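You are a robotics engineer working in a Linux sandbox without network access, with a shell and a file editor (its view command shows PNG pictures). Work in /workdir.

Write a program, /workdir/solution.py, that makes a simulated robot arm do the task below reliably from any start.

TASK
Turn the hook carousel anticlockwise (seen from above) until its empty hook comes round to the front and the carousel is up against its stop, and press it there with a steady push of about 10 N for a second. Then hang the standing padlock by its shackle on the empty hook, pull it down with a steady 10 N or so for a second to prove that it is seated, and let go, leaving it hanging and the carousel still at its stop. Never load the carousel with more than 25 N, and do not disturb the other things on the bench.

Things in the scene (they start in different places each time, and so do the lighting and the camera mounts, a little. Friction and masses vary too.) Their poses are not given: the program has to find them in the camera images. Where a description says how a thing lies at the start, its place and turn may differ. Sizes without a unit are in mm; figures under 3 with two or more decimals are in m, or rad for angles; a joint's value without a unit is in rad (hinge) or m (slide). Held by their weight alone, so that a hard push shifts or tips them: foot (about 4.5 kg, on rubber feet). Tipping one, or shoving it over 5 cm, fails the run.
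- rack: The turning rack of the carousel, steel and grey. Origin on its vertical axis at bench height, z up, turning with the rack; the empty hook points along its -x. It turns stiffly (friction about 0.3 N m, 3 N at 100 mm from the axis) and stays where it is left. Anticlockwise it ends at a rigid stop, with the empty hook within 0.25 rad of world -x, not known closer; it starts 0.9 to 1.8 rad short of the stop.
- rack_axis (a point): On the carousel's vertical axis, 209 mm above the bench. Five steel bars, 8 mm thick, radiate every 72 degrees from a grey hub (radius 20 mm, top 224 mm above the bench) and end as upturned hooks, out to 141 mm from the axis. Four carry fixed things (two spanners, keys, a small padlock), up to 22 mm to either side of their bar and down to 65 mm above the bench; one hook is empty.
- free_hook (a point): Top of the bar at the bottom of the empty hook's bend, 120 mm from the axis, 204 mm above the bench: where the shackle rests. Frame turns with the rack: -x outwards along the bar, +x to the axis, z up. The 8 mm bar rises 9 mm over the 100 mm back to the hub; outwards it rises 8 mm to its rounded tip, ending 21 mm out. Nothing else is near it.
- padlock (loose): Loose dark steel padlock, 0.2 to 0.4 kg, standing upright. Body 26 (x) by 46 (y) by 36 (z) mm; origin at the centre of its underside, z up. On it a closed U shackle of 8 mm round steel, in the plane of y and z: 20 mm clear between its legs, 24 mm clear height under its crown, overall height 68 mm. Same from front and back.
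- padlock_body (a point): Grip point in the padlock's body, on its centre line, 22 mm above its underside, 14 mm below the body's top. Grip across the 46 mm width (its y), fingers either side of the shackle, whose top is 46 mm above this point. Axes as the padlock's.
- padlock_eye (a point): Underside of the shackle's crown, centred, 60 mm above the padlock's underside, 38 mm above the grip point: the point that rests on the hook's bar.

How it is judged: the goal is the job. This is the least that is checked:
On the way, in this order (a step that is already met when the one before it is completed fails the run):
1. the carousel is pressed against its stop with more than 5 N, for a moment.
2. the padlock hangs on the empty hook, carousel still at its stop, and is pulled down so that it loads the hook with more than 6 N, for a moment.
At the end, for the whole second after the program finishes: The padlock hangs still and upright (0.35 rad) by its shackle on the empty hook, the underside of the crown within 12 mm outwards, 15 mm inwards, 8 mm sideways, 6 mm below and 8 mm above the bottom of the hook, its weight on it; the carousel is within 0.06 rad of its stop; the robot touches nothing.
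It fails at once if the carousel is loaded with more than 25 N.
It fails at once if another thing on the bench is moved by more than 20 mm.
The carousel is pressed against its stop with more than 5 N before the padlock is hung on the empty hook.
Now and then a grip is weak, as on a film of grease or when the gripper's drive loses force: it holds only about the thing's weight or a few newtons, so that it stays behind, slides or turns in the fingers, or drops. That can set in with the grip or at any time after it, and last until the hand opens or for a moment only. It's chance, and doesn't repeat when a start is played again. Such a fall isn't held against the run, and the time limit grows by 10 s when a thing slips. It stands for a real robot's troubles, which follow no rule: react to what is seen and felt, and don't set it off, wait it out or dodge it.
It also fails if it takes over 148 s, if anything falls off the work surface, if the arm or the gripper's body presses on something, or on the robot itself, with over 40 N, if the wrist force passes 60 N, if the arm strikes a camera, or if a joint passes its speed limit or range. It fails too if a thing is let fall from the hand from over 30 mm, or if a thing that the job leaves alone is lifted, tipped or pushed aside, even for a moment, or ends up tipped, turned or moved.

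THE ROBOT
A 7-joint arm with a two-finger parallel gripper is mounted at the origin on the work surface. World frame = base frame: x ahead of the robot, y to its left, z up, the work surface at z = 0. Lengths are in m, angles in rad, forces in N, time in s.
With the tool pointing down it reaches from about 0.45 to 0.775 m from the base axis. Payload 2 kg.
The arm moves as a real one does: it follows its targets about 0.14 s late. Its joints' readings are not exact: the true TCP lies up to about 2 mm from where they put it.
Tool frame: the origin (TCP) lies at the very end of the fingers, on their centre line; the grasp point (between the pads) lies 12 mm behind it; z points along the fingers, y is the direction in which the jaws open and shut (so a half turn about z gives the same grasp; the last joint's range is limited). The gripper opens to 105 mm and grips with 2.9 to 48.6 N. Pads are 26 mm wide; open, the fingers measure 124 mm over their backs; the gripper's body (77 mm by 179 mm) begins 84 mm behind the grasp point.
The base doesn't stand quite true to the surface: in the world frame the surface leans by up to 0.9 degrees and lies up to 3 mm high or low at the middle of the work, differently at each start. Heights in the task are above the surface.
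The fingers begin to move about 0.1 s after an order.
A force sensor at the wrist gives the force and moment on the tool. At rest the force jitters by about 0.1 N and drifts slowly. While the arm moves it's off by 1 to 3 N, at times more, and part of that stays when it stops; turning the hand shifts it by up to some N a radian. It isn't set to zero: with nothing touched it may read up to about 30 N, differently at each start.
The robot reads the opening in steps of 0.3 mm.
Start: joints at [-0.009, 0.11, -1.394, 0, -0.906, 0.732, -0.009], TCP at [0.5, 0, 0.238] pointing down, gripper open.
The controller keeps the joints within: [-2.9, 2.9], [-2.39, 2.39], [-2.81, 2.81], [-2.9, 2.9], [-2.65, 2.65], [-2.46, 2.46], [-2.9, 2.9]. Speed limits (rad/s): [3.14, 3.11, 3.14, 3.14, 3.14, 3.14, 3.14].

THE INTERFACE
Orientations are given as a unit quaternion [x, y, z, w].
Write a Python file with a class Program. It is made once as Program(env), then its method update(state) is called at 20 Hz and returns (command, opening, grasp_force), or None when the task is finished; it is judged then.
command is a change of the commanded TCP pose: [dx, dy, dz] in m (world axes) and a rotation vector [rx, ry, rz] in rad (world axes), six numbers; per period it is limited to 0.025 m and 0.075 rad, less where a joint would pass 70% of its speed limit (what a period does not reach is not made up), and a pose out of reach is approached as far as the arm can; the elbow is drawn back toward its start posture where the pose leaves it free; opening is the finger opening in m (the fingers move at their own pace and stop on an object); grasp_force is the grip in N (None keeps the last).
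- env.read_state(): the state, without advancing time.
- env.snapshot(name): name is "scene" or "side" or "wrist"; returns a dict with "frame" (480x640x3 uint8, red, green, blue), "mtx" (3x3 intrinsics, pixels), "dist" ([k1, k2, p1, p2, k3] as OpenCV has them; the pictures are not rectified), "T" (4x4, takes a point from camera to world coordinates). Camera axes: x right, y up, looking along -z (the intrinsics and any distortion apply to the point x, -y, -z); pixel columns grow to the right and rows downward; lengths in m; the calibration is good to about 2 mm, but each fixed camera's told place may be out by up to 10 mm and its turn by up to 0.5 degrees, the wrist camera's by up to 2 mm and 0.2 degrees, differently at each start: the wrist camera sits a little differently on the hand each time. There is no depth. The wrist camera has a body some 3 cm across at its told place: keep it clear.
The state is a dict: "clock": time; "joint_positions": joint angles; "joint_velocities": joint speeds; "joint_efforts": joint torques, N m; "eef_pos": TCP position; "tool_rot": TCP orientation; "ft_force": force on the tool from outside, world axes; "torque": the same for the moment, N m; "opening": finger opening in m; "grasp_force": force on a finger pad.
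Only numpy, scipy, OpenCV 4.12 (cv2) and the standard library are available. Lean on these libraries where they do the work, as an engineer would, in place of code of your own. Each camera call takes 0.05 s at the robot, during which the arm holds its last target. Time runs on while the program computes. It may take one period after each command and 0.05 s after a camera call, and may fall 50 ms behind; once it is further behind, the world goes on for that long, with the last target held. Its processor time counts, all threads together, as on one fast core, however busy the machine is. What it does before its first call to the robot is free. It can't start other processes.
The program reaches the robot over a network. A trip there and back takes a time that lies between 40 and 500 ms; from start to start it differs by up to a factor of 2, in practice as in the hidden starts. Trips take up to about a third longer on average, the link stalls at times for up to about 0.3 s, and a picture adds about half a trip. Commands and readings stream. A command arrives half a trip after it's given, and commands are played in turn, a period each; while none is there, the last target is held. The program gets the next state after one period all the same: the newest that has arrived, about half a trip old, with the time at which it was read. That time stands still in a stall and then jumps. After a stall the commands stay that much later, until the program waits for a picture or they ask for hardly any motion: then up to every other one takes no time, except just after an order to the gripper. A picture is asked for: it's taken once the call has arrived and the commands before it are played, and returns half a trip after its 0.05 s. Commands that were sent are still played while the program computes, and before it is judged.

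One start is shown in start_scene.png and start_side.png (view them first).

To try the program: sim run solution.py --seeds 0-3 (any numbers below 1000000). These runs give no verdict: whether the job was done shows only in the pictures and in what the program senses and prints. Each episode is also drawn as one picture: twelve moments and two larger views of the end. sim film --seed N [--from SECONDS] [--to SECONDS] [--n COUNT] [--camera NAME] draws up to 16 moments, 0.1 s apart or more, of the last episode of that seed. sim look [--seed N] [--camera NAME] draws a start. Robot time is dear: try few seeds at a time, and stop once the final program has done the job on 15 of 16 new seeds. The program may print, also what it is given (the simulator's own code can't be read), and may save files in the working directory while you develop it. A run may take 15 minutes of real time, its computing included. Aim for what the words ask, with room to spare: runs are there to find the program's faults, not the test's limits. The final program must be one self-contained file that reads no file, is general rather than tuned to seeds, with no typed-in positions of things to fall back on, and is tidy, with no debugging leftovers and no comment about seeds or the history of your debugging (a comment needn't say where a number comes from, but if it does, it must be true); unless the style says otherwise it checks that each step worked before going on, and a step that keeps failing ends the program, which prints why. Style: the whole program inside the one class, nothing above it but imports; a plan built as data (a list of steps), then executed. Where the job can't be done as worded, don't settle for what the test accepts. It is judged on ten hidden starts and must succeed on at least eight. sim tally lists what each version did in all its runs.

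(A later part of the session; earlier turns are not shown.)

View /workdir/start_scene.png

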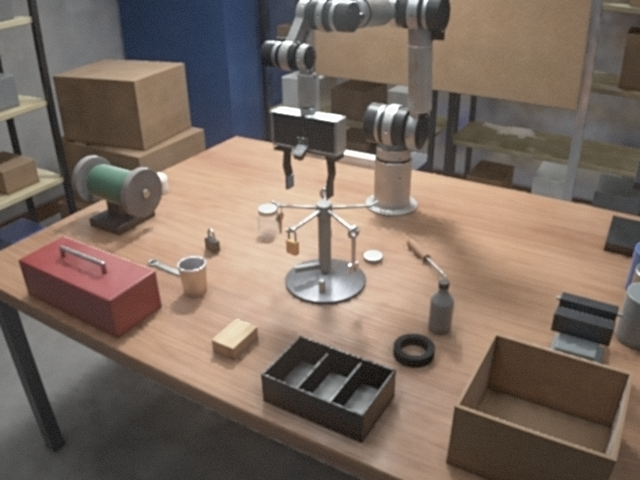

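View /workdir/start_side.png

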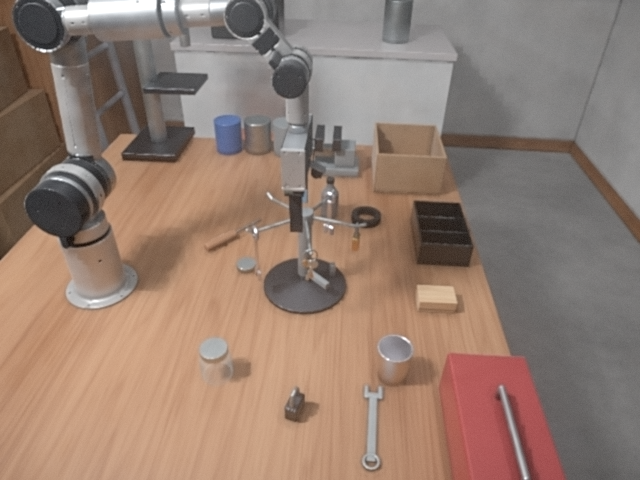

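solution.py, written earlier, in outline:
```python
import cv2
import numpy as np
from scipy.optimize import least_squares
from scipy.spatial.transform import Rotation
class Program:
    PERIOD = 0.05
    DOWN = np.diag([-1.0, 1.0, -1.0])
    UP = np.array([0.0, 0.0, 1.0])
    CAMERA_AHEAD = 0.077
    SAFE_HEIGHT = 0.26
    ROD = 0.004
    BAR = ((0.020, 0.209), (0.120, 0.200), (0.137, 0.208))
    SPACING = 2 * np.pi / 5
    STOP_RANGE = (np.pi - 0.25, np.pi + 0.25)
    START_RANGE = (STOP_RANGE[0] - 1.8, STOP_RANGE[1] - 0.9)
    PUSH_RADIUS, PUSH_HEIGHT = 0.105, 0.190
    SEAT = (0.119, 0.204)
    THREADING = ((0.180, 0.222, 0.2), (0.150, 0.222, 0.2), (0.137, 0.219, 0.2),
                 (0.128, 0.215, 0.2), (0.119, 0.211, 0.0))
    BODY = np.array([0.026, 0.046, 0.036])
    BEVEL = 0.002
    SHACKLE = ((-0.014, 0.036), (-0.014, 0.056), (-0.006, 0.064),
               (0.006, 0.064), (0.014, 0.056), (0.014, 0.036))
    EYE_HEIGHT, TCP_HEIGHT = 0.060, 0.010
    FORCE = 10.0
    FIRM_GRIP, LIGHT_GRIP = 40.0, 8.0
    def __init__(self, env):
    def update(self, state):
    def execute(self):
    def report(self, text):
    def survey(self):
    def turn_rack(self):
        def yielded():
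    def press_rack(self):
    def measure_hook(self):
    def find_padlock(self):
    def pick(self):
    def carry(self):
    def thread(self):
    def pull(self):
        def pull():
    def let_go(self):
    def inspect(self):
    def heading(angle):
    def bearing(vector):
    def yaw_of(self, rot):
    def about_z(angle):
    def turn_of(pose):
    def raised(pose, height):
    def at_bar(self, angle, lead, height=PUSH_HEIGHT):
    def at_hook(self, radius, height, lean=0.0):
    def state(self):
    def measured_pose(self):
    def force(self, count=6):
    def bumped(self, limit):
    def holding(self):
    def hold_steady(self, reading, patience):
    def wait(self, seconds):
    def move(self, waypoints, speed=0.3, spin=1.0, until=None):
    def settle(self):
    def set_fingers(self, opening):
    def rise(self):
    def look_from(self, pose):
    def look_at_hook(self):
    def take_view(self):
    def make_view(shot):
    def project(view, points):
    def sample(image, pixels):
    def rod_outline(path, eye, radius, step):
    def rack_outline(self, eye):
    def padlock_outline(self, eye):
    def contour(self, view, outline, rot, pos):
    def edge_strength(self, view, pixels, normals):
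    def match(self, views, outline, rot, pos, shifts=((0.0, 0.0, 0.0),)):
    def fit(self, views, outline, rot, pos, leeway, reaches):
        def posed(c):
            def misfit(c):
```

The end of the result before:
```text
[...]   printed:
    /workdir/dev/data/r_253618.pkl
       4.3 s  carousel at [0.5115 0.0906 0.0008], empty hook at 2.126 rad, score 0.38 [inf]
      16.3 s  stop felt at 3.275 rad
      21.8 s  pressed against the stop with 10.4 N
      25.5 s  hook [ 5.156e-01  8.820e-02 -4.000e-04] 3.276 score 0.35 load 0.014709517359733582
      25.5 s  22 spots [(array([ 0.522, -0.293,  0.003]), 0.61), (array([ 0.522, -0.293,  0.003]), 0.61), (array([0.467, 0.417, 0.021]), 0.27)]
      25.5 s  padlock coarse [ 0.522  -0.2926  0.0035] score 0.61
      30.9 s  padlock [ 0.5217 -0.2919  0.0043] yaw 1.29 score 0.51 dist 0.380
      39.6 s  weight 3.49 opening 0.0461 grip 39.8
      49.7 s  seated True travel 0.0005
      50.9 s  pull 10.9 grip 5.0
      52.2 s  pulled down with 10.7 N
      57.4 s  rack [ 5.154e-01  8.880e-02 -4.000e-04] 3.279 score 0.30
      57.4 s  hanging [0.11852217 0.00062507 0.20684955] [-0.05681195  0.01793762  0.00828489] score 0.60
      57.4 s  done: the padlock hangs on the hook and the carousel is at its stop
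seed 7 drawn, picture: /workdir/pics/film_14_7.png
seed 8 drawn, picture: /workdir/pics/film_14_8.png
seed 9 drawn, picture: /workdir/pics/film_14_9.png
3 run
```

```bash
cd /workdir/dev; python3 plot.py data/r_253618.pkl 36 56; cat > ov.py <<'E'
import pickle,glob,time,sys,cv2,numpy as np
sys.path.insert(0,'/workdir')
from solution import Program,Rotation
np.set_printoptions(precision=4,suppress=True,linewidth=160)
V=Program.__new__(Program); V.report=print; cv2.setNumThreads(1)
def view(d):
    v=V.make_view(d); v['rgb']=cv2.undistort(d['frame'],d['mtx'],d['dist']); return v
def crop(v,o,r,p,cen,h,S=480,key='rgb'):
    c=np.rint(V.project(v,cen)).astype(int); k=S/(2*h)
    M=np.array([[k,0,-(c[0]-h)*k],[0,k,-(c[1]-h)*k]])
    src=v['rgb'][...,::-1].astype(np.uint8).copy() if key=='rgb' else cv2.cvtColor(np.clip(v[key]*170,0,255).astype(np.uint8),cv2.COLOR_GRAY2BGR)
    im=cv2.warpAffine(src,M,(S,S),flags=cv2.INTER_CUBIC)
    for q in V.contour(v,o,r,p)[1]: cv2.circle(im,tuple(np.rint(M@[*q,1]).astype(int).tolist()),1,(0,255,0),-1)
    return im
def grid(ims,n,fn='m.png'):
    ims=ims+[np.zeros_like(ims[0])]*(-len(ims)%n)
    cv2.imwrite(fn,np.vstack([np.hstack(ims[i:i+n]) for i in range(0,len(ims),n)]))
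def load(k): return pickle.load(open('/workdir/dev/data/r_%s.pkl'%k,'rb'))
def note(notes,name): return [n for n in notes if n[0]==name][0]
if __name__=='__main__':
    ims=[]
    for k in sys.argv[1:]:
        sh,log,notes=load(k)
        r,c=note(notes,'find padlock')[2]; R,p=note(notes,'pick')[3]
        ims+=[crop(view(d),V.rack_outline,r,c,c+[-.06,0,.21],130) for t,d,s in sh if t=='measure hook'][:2]
        ims+=[crop(view(d),V.padlock_outline,R,p,p+[0,0,.03],35) for t,d,s in sh if t=='find padlock'][:2]
    grid(ims,4)
E
python3 ov.py 136187 9841 253618
```

View /workdir/dev/p.png

View /workdir/dev/m.png

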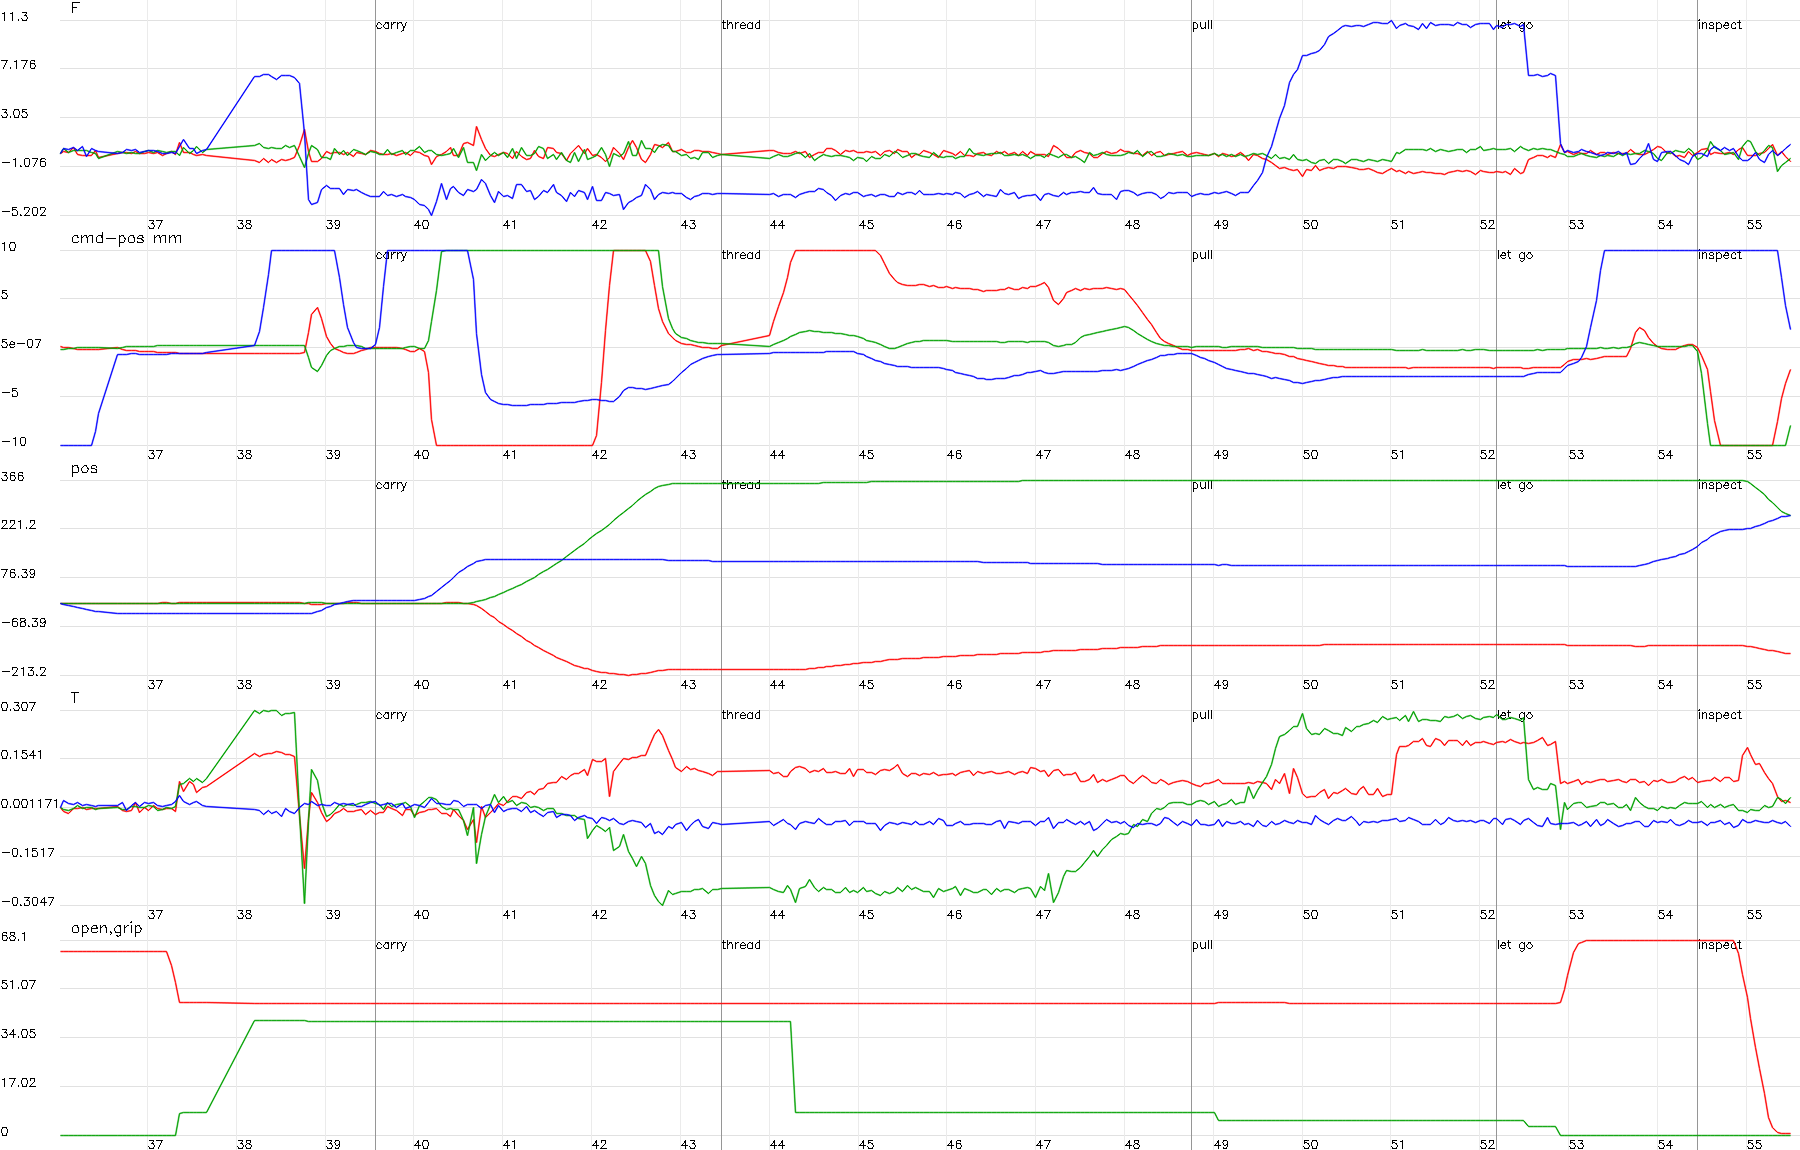

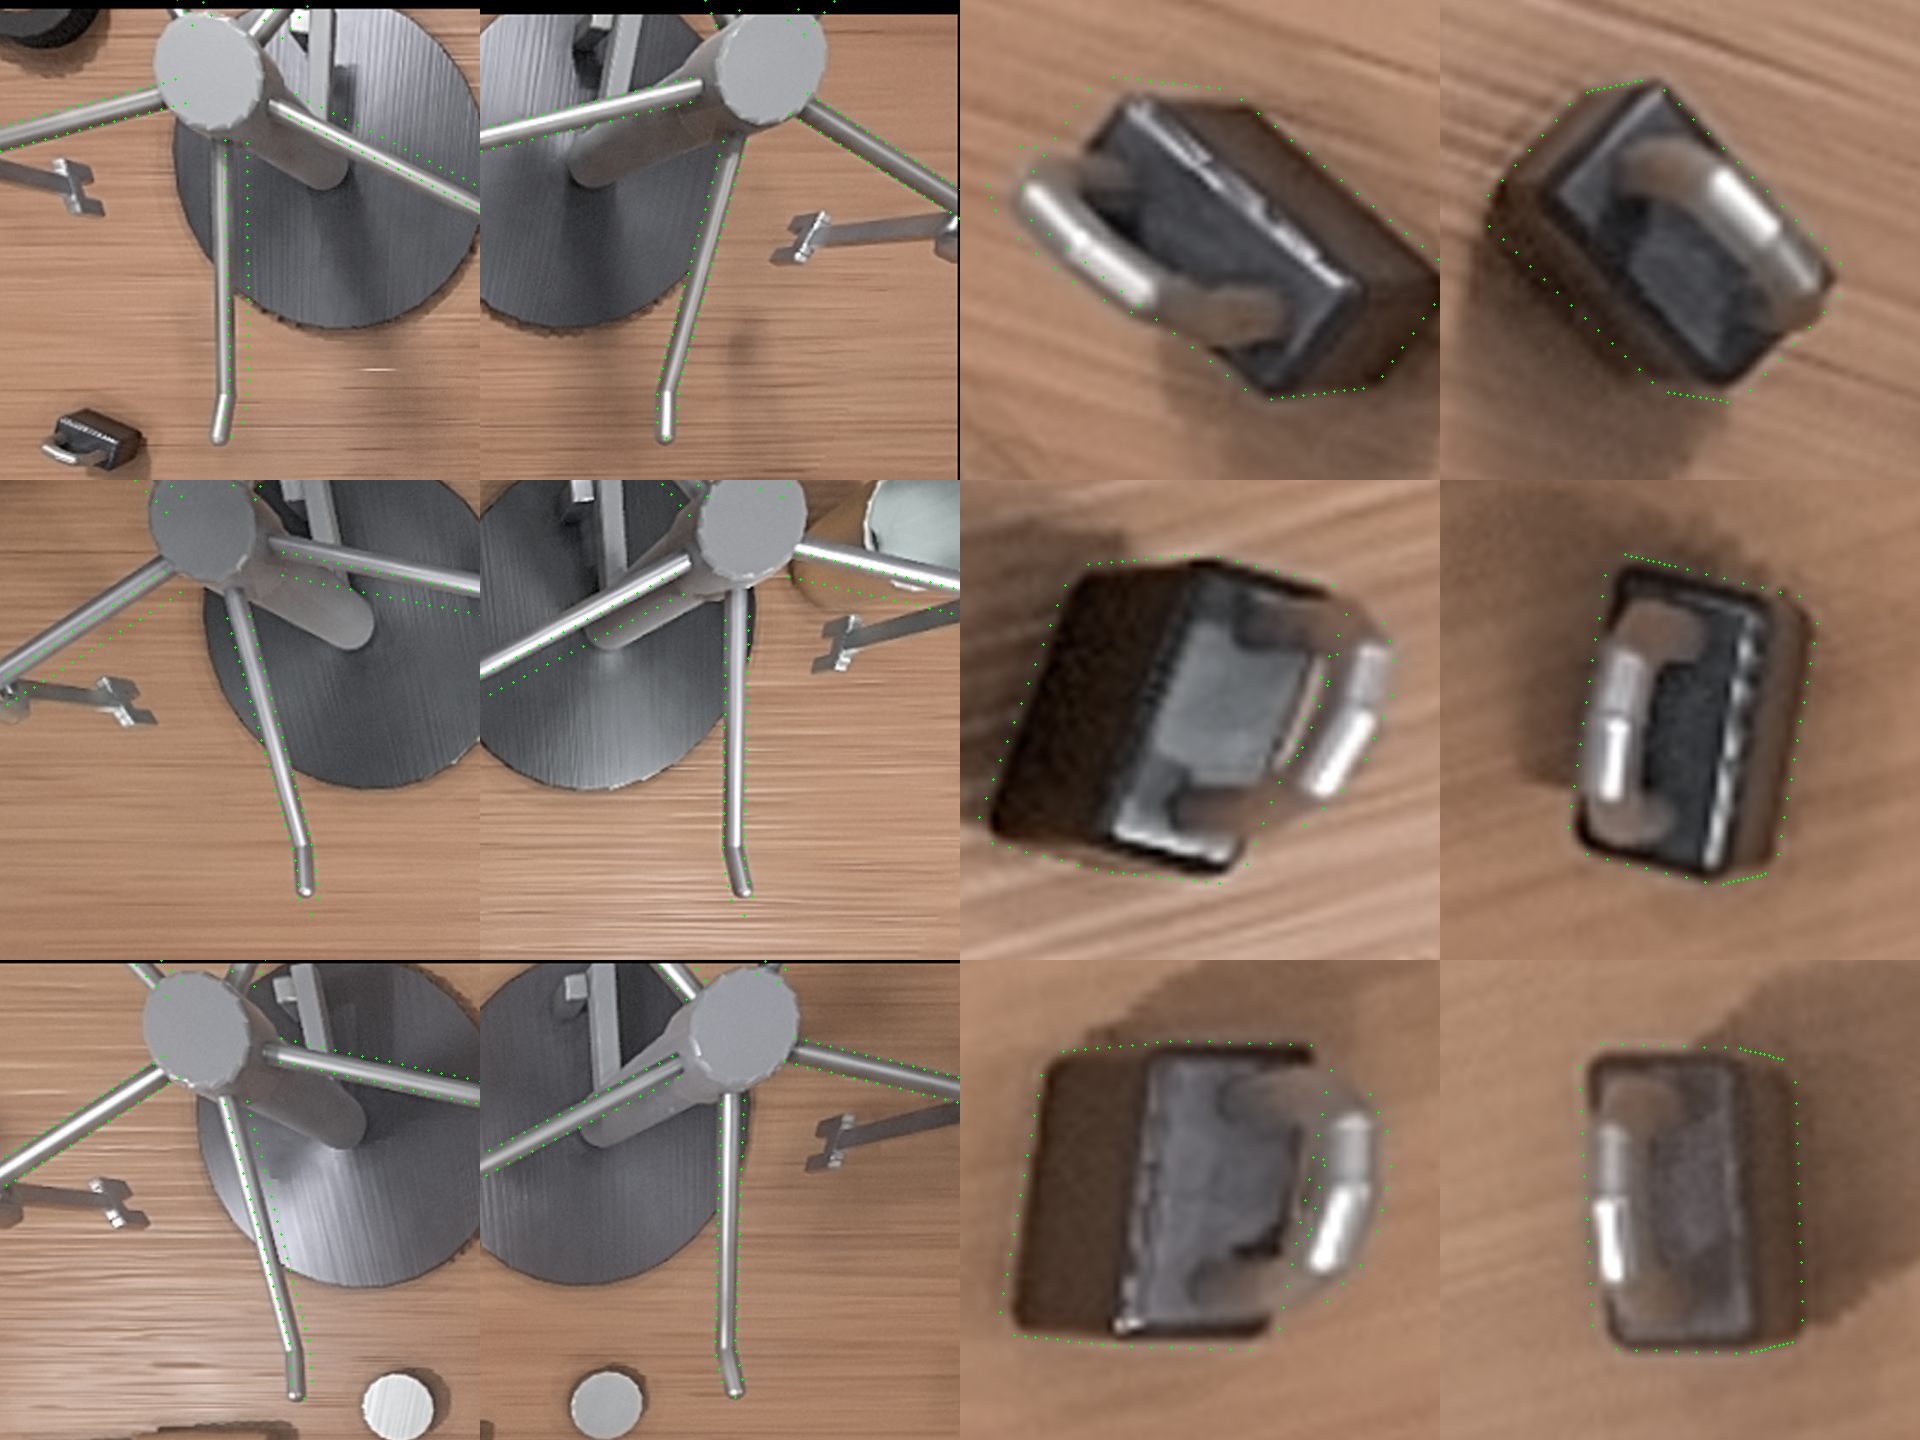

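```bash
cd /workdir/dev; cat > t4.py <<'E'
from ov import *
ims=[]
sh,log,notes=load(253618)
r,c=note(notes,'find padlock')[2]; R,p=note(notes,'pick')[3]
v=[view(d) for t,d,s in sh if t=='measure hook'][1]
w=[view(d) for t,d,s in sh if t=='find padlock'][0]
for v_,o,a,b in ((v,V.rack_outline,r,c),(w,V.padlock_outline,R,p)):
    m,px,n=V.contour(v_,o,a,b)
    print([round(float(V.sample(v_['wood'],(px+k*n)[None]).mean()),2) for k in range(-4,5)])
ims=[crop(v,V.rack_outline,r,c,c+[-.06,0,.21],130,700,'wood'),crop(w,V.padlock_outline,R,p,p+[0,0,.03],35,700,'wood')]
grid(ims,2)
for k in (136187,9841,253618):
    sh,log,notes=load(k)
    T=np.array([l[0]['clock'] for l in log])
    for t,d,s in sh[:9]:
        l=log[min(len(log)-1,np.searchsorted(T,s['clock']+.01))]
        H=Rotation.from_euler('ZYX',log[np.searchsorted(T,s['clock']-1e-6)-1][1][3:]).as_matrix()@V.DOWN
        print(t,1e3*(d['T'][:3,3]-log[np.searchsorted(T,s['clock']-1e-6)-1][1][:3]-H@[-.0771,.0126,-.1772]))
E
python3 t4.py
```

View /workdir/dev/m.png

```text
[0.31, 0.29, 0.28, 0.29, 0.31, 0.34, 0.36, 0.37, 0.38]
[0.46, 0.46, 0.5, 0.57, 0.66, 0.72, 0.75, 0.78, 0.8]
survey [-0.8583  0.7582  1.4186]
survey [ 0.0287 -1.4776  1.0981]
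measure hook [ 0.5265 -0.026   2.0323]
measure hook [-0.2262 -1.7681  0.9683]
find padlock [0.8487 1.4249 1.0937]
find padlock [ 0.2598 -1.5365  0.9912]
pick [ 0.2725 -0.0068  1.0106]
carry [ 0.1447 -0.0743  0.854 ]
find padlock [-0.5528  1.9607  1.6943]
survey [-0.8349  0.7542  1.4415]
survey [ 0.0446 -1.4829  1.0701]
survey [-0.0166  1.4147  0.974 ]
survey [ 0.0513 -1.4024  1.0532]
survey [0.0144 1.3827 1.1565]
survey [ 0.0401 -1.4796  1.0791]
measure hook [-0.0547 -0.0472  0.478 ]
measure hook [-0.3626 -1.5981  1.0953]
find padlock [1.388  1.4488 0.7592]
survey [-0.9617  0.3269  1.5585]
survey [ 0.0176 -1.4432  0.9059]
measure hook [0.0322 0.5141 0.5572]
measure hook [-0.0975 -1.7245  1.3021]
find padlock [-0.1124  1.2752  1.134 ]
find padlock [-0.2284  0.2792  1.1631]
pick [ 0.393  -0.3412  0.7851]
carry [ 0.0937 -0.0841  0.8141]
inspect [0.0243 1.1847 0.6006]
```

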